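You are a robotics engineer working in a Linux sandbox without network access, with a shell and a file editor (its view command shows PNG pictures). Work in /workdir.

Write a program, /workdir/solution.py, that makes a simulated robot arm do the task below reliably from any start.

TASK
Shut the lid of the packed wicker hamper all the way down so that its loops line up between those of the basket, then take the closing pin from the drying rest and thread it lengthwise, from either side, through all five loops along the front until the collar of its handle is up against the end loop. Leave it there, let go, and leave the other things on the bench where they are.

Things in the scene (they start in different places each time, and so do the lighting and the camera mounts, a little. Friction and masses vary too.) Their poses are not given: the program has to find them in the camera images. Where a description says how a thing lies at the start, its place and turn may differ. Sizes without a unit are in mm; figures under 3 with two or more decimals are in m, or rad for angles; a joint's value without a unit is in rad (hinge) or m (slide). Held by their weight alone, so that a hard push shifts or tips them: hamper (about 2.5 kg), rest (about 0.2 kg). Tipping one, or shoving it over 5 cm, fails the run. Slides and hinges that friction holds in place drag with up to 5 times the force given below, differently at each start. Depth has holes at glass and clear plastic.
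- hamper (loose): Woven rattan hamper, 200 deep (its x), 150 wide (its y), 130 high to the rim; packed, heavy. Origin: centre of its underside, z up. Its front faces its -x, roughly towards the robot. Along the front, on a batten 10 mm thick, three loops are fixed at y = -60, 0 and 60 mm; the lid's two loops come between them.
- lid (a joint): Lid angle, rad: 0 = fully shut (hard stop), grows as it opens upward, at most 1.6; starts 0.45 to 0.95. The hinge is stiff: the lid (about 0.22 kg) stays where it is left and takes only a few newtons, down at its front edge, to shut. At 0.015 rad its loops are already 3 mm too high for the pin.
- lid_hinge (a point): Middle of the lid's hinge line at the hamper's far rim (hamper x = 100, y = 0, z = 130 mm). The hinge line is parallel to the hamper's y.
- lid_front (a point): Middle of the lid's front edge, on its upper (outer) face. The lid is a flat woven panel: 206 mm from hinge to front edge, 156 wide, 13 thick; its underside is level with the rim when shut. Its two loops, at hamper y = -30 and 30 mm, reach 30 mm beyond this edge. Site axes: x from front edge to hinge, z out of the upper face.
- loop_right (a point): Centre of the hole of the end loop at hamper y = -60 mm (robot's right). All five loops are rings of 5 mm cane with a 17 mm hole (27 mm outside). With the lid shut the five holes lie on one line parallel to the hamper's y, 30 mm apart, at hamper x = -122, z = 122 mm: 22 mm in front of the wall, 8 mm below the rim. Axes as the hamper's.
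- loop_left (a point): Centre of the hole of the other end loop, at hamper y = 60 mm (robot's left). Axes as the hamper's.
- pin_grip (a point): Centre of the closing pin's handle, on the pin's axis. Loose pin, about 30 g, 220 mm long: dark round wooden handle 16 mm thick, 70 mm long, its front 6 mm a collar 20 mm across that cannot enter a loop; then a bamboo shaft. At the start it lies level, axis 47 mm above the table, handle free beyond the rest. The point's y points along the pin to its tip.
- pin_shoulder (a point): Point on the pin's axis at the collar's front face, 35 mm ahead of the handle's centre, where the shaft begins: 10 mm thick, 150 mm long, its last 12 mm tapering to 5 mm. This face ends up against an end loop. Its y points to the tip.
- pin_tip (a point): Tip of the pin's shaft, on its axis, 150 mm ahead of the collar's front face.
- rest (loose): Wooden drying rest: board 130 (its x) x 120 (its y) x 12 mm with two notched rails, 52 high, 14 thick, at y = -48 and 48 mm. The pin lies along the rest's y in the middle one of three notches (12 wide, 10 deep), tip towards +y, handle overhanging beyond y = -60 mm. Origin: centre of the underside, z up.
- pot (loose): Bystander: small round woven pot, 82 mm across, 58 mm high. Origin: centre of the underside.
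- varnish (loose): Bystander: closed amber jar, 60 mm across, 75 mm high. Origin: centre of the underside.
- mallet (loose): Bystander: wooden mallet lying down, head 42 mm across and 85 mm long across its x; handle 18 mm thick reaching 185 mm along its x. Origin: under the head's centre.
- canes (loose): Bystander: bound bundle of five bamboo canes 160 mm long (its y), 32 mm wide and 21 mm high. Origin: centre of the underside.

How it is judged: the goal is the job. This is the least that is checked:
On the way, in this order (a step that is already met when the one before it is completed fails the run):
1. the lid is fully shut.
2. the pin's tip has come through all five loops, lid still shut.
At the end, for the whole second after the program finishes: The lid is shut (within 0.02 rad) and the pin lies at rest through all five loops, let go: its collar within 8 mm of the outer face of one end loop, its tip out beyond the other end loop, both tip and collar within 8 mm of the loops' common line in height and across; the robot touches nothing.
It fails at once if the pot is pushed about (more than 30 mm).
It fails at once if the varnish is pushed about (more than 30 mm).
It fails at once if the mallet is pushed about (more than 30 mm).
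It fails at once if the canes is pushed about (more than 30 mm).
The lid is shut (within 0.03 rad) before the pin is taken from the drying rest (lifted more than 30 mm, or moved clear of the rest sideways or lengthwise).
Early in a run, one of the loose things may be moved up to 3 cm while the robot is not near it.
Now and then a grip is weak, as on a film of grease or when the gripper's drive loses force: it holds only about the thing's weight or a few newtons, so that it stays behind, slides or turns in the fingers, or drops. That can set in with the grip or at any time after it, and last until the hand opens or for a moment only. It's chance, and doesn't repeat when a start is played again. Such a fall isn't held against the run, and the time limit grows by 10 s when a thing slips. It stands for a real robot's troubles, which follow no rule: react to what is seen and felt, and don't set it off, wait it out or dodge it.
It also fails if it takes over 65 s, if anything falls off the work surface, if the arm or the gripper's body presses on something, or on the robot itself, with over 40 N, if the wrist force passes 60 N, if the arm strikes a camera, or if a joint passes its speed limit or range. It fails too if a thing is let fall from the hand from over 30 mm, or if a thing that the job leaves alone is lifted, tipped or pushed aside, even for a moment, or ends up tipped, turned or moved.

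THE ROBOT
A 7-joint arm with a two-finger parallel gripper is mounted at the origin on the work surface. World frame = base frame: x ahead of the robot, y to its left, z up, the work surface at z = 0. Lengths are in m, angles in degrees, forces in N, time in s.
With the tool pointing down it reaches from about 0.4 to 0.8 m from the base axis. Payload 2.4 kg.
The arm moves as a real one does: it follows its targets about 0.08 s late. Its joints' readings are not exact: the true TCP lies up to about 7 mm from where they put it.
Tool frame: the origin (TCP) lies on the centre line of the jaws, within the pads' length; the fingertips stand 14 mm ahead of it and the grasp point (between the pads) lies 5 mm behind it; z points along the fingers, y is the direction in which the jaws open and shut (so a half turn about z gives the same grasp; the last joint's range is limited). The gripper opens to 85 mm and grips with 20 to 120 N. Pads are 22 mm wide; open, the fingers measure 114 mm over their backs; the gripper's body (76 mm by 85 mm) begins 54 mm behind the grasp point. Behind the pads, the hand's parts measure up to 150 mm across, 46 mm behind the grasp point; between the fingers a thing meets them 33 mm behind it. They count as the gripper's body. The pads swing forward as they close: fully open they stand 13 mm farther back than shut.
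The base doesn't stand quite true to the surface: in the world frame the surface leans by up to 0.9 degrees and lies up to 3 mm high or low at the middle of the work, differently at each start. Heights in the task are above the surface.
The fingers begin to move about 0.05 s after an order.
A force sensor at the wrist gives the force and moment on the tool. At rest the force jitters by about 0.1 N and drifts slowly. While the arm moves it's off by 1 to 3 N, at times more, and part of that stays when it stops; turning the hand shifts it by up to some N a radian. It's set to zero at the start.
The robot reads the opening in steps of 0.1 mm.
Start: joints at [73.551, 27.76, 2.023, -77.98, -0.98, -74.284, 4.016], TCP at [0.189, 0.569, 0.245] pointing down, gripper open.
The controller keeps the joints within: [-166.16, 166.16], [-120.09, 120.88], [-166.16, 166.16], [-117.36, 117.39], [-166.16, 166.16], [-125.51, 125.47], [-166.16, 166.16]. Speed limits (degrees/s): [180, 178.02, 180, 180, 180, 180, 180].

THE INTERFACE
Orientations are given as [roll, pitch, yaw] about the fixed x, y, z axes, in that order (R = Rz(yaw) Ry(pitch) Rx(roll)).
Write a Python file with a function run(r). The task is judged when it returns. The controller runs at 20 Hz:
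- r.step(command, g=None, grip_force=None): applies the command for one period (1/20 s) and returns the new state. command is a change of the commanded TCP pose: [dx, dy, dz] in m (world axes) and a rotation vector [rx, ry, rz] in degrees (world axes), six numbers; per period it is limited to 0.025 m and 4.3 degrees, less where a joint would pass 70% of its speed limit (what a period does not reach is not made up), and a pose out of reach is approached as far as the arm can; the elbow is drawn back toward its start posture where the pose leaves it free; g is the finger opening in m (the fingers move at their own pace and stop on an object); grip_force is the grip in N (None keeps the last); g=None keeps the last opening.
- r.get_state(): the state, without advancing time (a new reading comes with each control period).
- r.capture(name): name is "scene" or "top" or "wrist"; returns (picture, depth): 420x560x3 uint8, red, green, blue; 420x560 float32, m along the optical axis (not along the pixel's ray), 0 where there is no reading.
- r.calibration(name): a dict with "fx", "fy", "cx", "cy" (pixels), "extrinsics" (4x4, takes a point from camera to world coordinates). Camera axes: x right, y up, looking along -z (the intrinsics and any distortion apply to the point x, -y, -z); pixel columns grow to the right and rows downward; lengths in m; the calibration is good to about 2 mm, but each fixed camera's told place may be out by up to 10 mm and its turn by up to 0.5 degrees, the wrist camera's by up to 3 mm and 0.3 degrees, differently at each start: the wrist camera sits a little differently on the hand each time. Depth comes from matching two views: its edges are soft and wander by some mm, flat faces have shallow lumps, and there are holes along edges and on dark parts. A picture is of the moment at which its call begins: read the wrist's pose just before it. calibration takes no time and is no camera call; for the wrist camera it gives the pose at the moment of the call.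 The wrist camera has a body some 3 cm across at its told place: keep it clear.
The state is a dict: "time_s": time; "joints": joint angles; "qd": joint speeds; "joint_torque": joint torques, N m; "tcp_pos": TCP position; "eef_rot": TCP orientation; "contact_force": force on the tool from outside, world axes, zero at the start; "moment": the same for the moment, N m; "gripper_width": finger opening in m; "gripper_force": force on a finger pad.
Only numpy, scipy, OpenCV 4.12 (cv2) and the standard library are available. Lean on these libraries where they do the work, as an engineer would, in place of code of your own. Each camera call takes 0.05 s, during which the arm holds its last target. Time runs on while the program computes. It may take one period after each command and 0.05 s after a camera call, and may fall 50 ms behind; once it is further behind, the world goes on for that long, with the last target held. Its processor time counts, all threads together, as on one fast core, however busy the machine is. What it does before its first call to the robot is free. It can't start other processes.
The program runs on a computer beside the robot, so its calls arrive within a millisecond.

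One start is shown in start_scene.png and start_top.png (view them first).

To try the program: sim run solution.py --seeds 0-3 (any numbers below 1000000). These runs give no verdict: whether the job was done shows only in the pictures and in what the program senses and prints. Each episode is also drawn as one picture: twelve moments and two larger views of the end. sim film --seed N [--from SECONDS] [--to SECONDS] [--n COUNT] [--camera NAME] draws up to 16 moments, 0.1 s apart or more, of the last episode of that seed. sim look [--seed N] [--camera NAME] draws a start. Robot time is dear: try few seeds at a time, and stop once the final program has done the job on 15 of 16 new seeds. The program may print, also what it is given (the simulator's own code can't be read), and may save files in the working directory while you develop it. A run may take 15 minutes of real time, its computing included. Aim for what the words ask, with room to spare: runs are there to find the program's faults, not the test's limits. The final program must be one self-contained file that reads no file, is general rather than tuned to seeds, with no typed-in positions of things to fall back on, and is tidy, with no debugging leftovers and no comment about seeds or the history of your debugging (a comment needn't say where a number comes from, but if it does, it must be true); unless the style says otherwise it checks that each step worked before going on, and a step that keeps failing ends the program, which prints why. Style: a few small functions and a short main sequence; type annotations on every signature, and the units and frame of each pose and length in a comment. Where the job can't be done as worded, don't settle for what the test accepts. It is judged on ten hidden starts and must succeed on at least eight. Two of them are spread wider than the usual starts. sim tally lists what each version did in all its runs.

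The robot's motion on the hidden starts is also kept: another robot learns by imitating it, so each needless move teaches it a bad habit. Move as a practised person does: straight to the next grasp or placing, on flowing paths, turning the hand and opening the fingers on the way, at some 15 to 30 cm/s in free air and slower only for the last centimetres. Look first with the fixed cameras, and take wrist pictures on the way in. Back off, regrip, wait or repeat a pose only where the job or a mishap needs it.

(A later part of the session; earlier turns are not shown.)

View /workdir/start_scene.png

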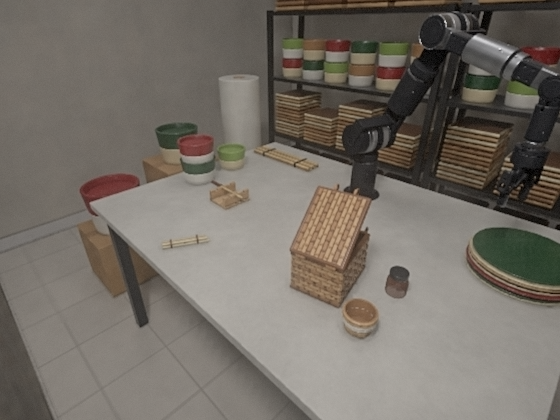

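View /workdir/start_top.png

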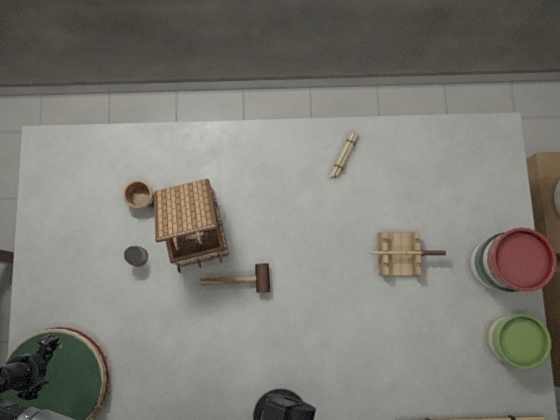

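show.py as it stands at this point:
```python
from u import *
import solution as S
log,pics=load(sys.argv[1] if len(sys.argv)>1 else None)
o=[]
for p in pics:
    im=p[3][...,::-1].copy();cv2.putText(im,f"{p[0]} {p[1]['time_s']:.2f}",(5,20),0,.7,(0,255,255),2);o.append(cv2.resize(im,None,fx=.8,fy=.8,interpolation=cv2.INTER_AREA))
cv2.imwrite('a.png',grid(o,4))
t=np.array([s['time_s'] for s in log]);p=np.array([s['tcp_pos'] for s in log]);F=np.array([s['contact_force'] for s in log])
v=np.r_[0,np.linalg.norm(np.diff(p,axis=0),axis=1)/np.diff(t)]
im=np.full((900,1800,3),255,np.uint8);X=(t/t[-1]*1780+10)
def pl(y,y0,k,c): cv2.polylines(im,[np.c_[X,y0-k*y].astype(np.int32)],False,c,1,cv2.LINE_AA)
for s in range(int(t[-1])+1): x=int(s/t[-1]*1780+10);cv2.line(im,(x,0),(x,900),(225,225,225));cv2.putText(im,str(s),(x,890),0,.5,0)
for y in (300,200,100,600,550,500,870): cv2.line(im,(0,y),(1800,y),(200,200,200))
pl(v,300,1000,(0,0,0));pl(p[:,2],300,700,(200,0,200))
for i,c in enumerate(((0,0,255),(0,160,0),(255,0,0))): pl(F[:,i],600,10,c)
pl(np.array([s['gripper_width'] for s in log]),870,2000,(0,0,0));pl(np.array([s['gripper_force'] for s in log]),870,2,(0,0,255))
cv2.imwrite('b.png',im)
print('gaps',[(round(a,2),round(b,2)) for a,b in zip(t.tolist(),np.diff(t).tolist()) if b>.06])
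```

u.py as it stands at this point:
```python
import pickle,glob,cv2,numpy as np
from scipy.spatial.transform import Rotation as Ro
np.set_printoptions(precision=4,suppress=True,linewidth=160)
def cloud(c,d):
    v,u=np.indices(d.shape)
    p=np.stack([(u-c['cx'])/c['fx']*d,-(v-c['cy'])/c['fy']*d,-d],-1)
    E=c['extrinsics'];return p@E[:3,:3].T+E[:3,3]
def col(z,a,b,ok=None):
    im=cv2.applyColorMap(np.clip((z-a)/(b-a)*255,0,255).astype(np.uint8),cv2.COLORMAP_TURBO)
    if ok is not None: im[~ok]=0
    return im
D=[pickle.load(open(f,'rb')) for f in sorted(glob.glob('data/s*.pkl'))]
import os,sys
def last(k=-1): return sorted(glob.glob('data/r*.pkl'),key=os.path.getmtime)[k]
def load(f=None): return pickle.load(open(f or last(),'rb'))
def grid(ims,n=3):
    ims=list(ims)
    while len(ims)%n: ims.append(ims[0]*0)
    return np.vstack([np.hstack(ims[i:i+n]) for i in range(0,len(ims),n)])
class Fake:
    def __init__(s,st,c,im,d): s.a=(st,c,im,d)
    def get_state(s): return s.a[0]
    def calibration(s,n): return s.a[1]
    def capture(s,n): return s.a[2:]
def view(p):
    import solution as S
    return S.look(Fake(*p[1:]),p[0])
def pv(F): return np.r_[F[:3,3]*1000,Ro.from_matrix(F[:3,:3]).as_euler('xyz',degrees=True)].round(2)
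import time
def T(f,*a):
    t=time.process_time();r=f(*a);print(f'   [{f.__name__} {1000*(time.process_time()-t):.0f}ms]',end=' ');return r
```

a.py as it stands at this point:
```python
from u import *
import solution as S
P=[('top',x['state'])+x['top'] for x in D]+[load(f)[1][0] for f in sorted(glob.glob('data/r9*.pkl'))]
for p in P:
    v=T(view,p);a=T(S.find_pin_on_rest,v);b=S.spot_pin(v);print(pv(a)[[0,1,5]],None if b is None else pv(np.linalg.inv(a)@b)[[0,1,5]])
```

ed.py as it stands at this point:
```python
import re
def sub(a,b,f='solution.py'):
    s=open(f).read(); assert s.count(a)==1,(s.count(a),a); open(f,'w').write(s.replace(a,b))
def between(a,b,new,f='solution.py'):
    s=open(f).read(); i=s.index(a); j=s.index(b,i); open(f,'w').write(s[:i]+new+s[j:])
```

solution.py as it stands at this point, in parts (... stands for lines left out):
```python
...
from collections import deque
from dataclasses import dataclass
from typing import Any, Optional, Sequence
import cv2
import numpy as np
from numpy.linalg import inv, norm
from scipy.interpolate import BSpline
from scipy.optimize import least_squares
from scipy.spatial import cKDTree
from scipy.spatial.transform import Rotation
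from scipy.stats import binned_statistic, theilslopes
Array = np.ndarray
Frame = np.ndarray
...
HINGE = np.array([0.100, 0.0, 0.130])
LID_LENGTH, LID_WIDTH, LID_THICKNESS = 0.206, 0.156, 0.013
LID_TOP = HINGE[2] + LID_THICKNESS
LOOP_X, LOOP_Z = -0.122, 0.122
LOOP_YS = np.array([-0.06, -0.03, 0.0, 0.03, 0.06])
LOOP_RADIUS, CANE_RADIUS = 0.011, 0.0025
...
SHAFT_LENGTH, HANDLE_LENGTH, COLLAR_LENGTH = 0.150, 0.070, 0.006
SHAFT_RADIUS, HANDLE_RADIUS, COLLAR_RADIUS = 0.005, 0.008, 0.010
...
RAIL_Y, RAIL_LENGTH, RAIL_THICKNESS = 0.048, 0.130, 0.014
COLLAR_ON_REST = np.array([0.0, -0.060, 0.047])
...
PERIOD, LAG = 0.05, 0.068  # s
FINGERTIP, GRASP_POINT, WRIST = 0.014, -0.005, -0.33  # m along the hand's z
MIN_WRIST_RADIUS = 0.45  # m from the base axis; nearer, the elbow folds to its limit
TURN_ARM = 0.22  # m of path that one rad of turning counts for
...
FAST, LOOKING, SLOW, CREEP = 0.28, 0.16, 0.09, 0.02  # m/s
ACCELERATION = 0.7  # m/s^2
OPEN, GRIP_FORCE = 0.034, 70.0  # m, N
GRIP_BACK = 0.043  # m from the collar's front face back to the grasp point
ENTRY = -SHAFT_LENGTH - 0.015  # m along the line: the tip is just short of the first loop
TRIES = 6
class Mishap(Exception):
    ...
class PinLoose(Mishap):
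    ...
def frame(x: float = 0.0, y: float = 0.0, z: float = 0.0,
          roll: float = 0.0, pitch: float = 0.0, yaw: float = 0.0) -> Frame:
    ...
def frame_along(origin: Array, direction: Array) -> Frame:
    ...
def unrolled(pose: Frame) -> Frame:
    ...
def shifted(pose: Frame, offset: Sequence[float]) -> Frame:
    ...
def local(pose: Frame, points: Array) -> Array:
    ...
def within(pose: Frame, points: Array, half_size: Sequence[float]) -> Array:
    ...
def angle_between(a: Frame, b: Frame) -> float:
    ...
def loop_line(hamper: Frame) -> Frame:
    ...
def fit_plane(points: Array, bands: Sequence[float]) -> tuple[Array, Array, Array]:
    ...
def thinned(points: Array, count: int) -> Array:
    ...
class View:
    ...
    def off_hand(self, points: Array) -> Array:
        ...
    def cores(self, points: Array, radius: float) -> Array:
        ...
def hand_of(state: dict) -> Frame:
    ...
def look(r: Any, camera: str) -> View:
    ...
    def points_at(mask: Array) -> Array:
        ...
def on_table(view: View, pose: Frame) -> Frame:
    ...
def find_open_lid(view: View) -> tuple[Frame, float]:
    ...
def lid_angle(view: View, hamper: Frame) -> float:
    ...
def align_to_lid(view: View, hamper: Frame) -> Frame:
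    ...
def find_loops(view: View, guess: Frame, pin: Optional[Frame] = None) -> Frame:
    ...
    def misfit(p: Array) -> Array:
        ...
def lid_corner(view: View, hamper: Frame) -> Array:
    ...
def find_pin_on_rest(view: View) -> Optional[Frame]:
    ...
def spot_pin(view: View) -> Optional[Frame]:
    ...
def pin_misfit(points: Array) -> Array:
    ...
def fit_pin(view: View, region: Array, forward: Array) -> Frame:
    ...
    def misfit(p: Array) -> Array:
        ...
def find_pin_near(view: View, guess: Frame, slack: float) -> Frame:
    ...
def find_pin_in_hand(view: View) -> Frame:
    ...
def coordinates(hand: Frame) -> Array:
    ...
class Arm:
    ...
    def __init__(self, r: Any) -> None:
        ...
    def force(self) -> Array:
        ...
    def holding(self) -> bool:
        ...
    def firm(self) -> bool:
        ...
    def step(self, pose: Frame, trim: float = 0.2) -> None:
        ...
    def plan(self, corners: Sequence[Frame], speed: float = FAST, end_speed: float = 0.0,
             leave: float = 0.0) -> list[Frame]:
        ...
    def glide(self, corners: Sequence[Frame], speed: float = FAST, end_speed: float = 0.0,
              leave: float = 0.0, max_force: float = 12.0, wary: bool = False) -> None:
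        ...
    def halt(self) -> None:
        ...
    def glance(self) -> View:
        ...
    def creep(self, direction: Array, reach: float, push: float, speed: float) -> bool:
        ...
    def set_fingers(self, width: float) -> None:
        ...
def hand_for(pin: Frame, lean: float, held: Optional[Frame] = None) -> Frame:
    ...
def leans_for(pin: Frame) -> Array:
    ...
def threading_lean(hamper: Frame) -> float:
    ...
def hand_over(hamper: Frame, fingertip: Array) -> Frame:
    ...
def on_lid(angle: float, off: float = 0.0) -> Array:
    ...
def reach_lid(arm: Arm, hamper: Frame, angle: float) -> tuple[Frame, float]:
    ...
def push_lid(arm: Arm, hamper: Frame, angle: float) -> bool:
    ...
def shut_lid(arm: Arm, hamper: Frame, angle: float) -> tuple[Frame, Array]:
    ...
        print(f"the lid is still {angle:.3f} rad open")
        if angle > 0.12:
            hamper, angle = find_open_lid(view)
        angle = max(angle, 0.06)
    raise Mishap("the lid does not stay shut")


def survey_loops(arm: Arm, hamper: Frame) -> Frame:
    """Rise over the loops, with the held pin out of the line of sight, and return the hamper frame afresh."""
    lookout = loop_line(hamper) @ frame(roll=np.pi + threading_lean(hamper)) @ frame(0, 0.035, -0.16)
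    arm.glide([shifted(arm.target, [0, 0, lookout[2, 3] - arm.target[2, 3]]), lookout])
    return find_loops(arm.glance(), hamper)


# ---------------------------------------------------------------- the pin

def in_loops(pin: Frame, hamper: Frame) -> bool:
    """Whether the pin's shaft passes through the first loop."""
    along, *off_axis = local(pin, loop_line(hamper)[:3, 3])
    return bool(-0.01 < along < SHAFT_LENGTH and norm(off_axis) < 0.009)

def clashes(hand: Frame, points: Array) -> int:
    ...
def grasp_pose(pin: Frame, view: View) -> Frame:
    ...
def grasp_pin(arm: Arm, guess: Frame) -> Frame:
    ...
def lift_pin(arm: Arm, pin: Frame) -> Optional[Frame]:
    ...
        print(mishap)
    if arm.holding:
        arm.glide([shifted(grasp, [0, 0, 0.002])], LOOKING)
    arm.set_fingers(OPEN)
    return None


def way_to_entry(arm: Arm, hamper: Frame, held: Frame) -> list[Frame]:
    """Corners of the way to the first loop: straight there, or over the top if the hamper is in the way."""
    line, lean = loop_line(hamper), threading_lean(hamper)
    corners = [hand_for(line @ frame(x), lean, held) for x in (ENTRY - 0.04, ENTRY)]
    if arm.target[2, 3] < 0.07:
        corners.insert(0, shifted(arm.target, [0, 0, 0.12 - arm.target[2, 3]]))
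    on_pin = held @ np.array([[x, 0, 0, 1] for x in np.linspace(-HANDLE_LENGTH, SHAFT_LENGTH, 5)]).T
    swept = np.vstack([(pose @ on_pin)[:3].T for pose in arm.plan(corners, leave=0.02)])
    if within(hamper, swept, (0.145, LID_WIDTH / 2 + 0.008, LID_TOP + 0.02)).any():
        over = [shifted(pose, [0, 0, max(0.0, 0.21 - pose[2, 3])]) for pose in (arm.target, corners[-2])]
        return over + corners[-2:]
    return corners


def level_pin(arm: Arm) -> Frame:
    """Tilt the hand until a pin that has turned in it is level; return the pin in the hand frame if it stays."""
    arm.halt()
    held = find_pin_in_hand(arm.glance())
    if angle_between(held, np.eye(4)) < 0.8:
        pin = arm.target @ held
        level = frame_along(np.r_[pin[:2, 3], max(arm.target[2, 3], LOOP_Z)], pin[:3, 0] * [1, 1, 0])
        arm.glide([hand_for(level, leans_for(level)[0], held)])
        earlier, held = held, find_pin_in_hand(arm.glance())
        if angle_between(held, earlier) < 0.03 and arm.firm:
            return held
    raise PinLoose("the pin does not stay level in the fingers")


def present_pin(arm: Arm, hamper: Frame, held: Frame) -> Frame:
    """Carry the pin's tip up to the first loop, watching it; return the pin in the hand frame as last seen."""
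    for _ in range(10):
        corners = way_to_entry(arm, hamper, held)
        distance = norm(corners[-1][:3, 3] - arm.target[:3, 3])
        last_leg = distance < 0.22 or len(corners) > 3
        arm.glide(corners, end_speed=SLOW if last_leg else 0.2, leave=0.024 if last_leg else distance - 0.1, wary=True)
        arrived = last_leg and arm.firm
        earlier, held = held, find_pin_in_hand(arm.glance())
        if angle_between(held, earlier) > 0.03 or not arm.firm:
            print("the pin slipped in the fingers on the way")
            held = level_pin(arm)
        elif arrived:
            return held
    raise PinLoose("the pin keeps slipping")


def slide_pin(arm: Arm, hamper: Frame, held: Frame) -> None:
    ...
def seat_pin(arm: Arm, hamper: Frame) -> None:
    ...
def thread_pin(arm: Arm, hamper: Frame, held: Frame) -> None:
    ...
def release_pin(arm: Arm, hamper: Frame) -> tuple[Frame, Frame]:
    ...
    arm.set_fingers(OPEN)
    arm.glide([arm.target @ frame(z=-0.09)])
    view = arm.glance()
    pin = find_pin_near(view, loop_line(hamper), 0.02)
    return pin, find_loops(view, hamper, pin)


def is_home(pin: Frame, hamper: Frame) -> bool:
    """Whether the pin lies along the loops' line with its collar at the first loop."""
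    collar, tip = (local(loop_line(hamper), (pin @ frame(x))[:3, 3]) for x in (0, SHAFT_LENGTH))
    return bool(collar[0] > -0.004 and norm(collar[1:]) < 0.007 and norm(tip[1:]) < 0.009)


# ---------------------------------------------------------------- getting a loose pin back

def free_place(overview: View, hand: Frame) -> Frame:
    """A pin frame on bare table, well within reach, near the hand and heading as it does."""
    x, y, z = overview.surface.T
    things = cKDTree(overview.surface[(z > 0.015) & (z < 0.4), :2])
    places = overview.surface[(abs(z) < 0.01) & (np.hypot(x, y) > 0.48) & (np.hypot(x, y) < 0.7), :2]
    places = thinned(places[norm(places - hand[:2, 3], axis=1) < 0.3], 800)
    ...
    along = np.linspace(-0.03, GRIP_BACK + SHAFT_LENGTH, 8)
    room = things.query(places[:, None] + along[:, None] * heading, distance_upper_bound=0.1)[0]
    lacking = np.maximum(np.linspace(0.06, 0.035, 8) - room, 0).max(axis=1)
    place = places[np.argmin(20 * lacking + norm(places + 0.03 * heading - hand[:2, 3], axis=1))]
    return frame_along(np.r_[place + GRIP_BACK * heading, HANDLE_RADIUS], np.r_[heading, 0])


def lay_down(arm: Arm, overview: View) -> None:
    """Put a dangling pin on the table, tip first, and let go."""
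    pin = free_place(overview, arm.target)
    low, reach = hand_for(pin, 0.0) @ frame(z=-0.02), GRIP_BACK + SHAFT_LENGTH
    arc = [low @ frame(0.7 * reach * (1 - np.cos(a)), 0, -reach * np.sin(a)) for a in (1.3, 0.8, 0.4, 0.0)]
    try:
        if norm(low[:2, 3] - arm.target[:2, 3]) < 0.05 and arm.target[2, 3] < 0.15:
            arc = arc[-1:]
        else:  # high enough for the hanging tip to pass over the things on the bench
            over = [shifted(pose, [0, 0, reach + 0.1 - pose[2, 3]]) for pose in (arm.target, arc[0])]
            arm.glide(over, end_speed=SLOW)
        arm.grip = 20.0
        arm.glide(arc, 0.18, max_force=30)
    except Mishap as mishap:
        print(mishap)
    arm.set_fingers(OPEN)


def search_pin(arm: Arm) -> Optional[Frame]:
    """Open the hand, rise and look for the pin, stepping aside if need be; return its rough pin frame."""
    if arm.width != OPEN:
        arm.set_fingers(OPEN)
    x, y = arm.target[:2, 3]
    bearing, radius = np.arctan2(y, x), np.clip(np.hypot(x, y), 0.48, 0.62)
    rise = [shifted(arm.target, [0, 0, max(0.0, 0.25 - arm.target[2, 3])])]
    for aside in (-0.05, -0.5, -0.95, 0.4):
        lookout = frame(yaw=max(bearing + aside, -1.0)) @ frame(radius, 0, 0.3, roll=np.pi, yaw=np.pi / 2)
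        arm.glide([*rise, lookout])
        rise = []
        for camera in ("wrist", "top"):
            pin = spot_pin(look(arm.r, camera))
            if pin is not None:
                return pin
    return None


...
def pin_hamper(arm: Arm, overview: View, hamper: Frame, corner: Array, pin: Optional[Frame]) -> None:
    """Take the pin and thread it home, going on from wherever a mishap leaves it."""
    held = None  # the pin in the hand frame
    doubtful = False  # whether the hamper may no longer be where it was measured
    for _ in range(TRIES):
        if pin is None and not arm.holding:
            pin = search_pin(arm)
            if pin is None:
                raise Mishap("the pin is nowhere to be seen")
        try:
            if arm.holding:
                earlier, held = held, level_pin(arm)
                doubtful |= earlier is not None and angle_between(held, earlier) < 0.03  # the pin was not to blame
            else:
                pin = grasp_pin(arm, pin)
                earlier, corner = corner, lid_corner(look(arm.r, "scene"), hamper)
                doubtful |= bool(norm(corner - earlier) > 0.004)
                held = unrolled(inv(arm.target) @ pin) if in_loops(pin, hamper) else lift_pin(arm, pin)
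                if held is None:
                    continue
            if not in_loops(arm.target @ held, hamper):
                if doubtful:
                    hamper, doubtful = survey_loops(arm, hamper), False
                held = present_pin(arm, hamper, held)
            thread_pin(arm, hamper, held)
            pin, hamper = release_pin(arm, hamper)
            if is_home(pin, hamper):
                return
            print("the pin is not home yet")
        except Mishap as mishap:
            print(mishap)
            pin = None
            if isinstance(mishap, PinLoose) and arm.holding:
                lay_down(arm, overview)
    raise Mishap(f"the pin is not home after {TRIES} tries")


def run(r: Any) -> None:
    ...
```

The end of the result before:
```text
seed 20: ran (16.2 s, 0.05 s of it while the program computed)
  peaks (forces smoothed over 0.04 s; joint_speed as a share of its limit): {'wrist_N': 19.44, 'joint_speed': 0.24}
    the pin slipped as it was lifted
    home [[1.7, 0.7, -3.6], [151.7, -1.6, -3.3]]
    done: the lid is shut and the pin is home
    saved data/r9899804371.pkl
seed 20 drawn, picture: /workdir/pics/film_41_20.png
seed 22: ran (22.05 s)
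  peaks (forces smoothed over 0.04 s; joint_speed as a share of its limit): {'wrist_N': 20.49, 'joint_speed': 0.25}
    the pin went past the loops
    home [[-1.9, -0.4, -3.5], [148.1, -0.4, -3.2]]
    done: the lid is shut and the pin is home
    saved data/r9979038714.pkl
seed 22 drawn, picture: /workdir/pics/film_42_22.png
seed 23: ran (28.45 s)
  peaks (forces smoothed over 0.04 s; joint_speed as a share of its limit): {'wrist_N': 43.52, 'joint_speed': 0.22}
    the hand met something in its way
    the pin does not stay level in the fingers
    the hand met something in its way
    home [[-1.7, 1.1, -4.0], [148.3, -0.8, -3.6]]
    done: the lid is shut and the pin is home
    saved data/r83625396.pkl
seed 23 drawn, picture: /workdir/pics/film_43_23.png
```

```bash
cd /workdir; python3 show.py data/r83625396.pkl; cat > a.py <<'E'
from u import *
log,pics=load('data/r83625396.pkl')
for s in log:
    if np.linalg.norm(s['contact_force'])>4 and s['time_s']>7: print(round(s['time_s'],2),s['tcp_pos'],s['eef_rot'].round(1),s['contact_force'].round(1),round(s['gripper_force']))
E
python3 a.py
```

View /workdir/a.png

```text
gaps [(2.1, 0.1), (4.2, 0.1), (4.95, 0.1), (7.45, 0.1), (8.5, 0.1), (8.85, 0.1), (11.95, 0.1), (13.35, 0.1), (16.6, 0.1), (17.95, 0.1), (19.0, 0.1), (19.35, 0.1), (21.65, 0.1), (23.25, 0.1), (24.0, 0.1), (25.45, 0.1)]
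11.45 [0.4967 0.0695 0.2751] [-169.6    0.6   79.4] [ 1.3 -3.7  1.1] 69
11.5 [0.497  0.082  0.2751] [-169.4    0.8   79.1] [-1.5 -8.   1.4] 70
11.55 [0.4976 0.0953 0.275 ] [-169.1    0.7   78.8] [ 0.9 -5.4  0.6] 70
11.7 [0.4984 0.1263 0.2748] [-168.5    0.6   78.3] [-0.7 -4.5 -0.1] 70
11.85 [0.4987 0.1413 0.2745] [-168.1    0.5   77.8] [-1.5 -5.1 -0.4] 69
11.9 [0.4986 0.1441 0.2743] [-168.     0.4   77.7] [-2.1 -4.2 -0.3] 69
11.95 [0.4988 0.1467 0.2741] [-168.     0.3   77.7] [-2.1 -3.2 -1. ] 69
13.25 [ 0.3393 -0.0389  0.1791] [-160.2    0.4   73.1] [ 1.6 -8.7 51.3] 78
13.3 [ 0.3374 -0.041   0.1737] [-159.9    0.5   73.1] [ 4.4 -7.1 46.8] 102
13.35 [ 0.3349 -0.0404  0.1743] [-159.4    0.6   73.1] [-1.3  2.  18.8] 83
13.45 [ 0.3358 -0.0411  0.1752] [-159.5    0.6   73.1] [ 2.8 -0.8 24.6] 82
13.5 [ 0.3361 -0.0411  0.1755] [-159.6    0.5   73.1] [-0.6  2.3 12.4] 80
13.55 [ 0.336  -0.0411  0.1769] [-159.6    0.5   73.1] [-0.1  1.5  6.3] 74
15.45 [ 0.4927 -0.0269  0.1915] [-179.9    0.    73.2] [-9.1  1.8 37.6] 78
15.5 [ 0.4909 -0.0337  0.1888] [-179.9    0.2   73. ] [-3.7 -2.8 26.6] 73
15.55 [ 0.4916 -0.0335  0.1893] [180.    0.1  72.7] [1.5 0.5 5.2] 70
```

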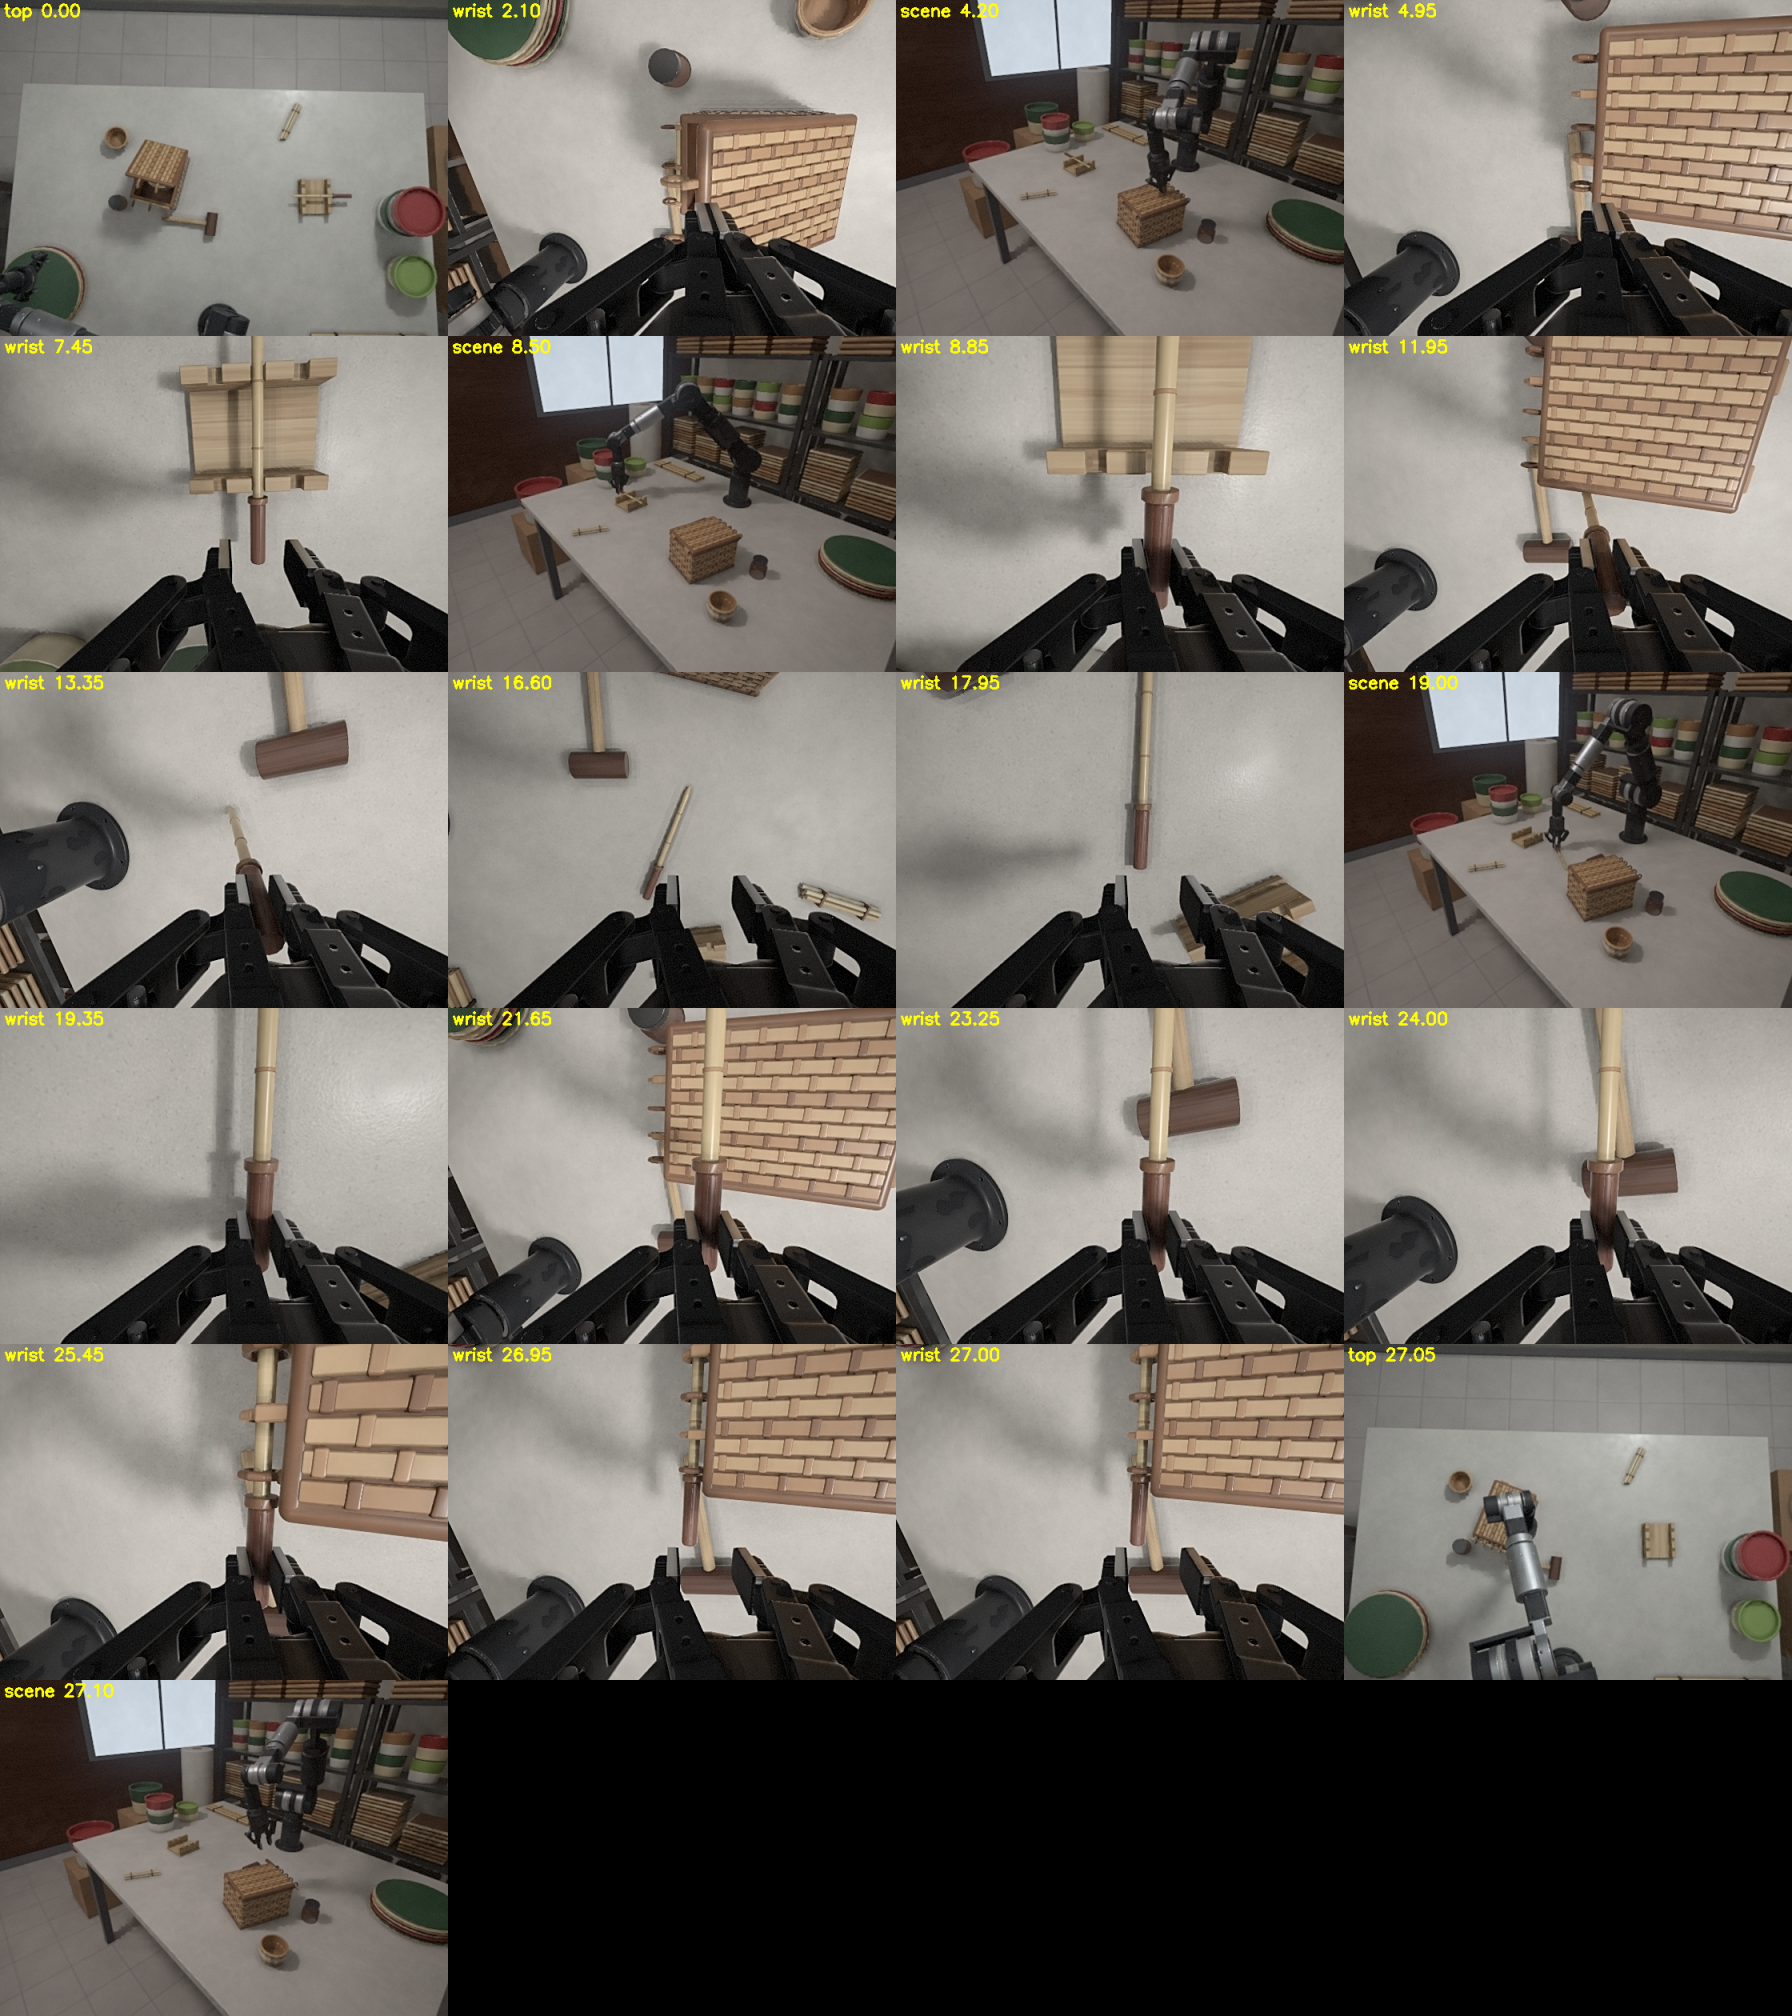

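```bash
cd /workdir; python3 - <<'E'
from ed import *
between('def survey_loops','# ---------------------------------------------------------------- the pin','')
sub('def way_to_entry','''def survey_loops(arm: Arm, hamper: Frame, held: Frame) -> Frame:
    """Rise over the loops, with the held pin out of the line of sight, and return the hamper frame afresh."""
    lookout = loop_line(hamper) @ frame(roll=np.pi + threading_lean(hamper)) @ frame(0, 0.035, -0.16)
    for goal, end_speed in ((shifted(arm.target, [0, 0, lookout[2, 3] - arm.target[2, 3]]), SLOW), (lookout, 0.0)):
        arm.glide([goal], end_speed=end_speed, wary=True)
        view = arm.glance()
        if angle_between(find_pin_in_hand(view), held) > SLIP or not arm.firm:
            raise Mishap("the pin slipped in the fingers")
    return find_loops(view, hamper)


def way_to_entry''')
sub("survey_loops(arm, hamper), False","survey_loops(arm, hamper, held), False")
sub("TRIES = 6","SLIP = 0.03  # rad: a pin that has turned this much in the fingers has slipped\nTRIES = 6")
s=open('solution.py').read().replace("earlier) < 0.03","earlier) < SLIP").replace("earlier) > 0.03","earlier) > SLIP");open('solution.py','w').write(s)
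between('def lay_down','def search_pin','''def hang_angle(arm: Arm) -> float:
    """How steeply (rad) the pin hangs in the hand; one that cannot be seen hangs behind the fingers."""
    try:
        return angle_between(find_pin_in_hand(arm.glance()), np.eye(4))
    except PinLoose:
        return np.pi / 2


def lay_down(arm: Arm, overview: View) -> None:
    """Put a dangling pin on the table, tip first, and let go."""
    low = hand_for(free_place(overview, arm.target), 0.0) @ frame(z=-0.02)
    reach = GRIP_BACK + SHAFT_LENGTH
    arc = [low @ frame(0.7 * reach * (1 - np.cos(a)), 0, -reach * np.sin(a)) for a in (1.3, 0.8, 0.4, 0.0)]
    try:
        if norm(low[:2, 3] - arm.target[:2, 3]) < 0.05 and arm.target[2, 3] < 0.15:
            arc = [low]
        else:  # high enough for the hanging tip to pass over the things on the bench
            arm.glide([shifted(pose, [0, 0, reach + 0.1 - pose[2, 3]]) for pose in (arm.target, arc[0])])
            tilt = np.clip(hang_angle(arm) - 0.7, 0, 0.7)  # so that the tip meets the table at a slant
            arc = [pose @ frame(pitch=tilt) for pose in (arm.target, *arc)]
        arm.grip = 20.0
        arm.glide(arc, 0.15, max_force=30)
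    except Mishap as mishap:
        print(mishap)
    arm.set_fingers(OPEN)


''')
between('def is_home','# ---------------------------------------------------------------- getting','''def is_home(pin: Frame, hamper: Frame) -> bool:
    """Whether the pin lies along the loops' line with its collar at the first loop."""
    collar, tip = (local(loop_line(hamper), (pin @ frame(x))[:3, 3]) for x in (0, SHAFT_LENGTH))
    gap, collar_off, tip_off = -collar[0], norm(collar[1:]), norm(tip[1:])
    print(f"collar {1000 * gap:.1f} mm from the loop; off the line: collar {1000 * collar_off:.1f}, tip {1000 * tip_off:.1f} mm")
    return bool(gap < 0.004 and collar_off < 0.007 and tip_off < 0.008)


''')
E
sed -i '/^_home=/,$d' rec.py
mk(){ (cat solution.py rec.py; cat) > dev_$1.py; sim run dev_$1.py --seeds $1 | grep -vE "1 run|printed"; }
mk 23 <<'E'
_s=shut_lid
def shut_lid(a,h,g):
    h,c=_s(a,h,g); return h@frame(0.025,-0.012),c+0.02
_v=survey_loops;_n=[]
def survey_loops(arm,h,held):
    if not _n:
        _n.append(1); arm.glide([shifted(arm.target,[0,0,.17])]); arm.width=0.0159
        for i in range(10): arm.step(arm.target)
        arm.set_fingers(0.0)
    return _v(arm,h,held)
E
python3 show.py
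```

View /workdir/b.png

```text
seed 23: ran (30.55 s)
  peaks (forces smoothed over 0.04 s; joint_speed as a share of its limit): {'wrist_N': 16.29, 'joint_speed': 0.38}
    the pin slipped in the fingers
    the pin does not stay level in the fingers
    collar 1.1 mm from the loop; off the line: collar 4.0, tip 3.8 mm
    done: the lid is shut and the pin is home
    saved data/r248612134.pkl
seed 23 drawn, picture: /workdir/pics/film_44_23.png
gaps [(2.1, 0.1), (4.2, 0.1), (4.95, 0.1), (7.45, 0.1), (8.5, 0.1), (8.85, 0.1), (10.65, 0.1), (10.8, 0.1), (11.95, 0.1), (17.1, 0.1), (18.6, 0.1), (19.65, 0.1), (20.0, 0.1), (21.0, 0.1), (23.75, 0.1), (25.35, 0.1), (26.1, 0.1), (27.55, 0.1)]
```

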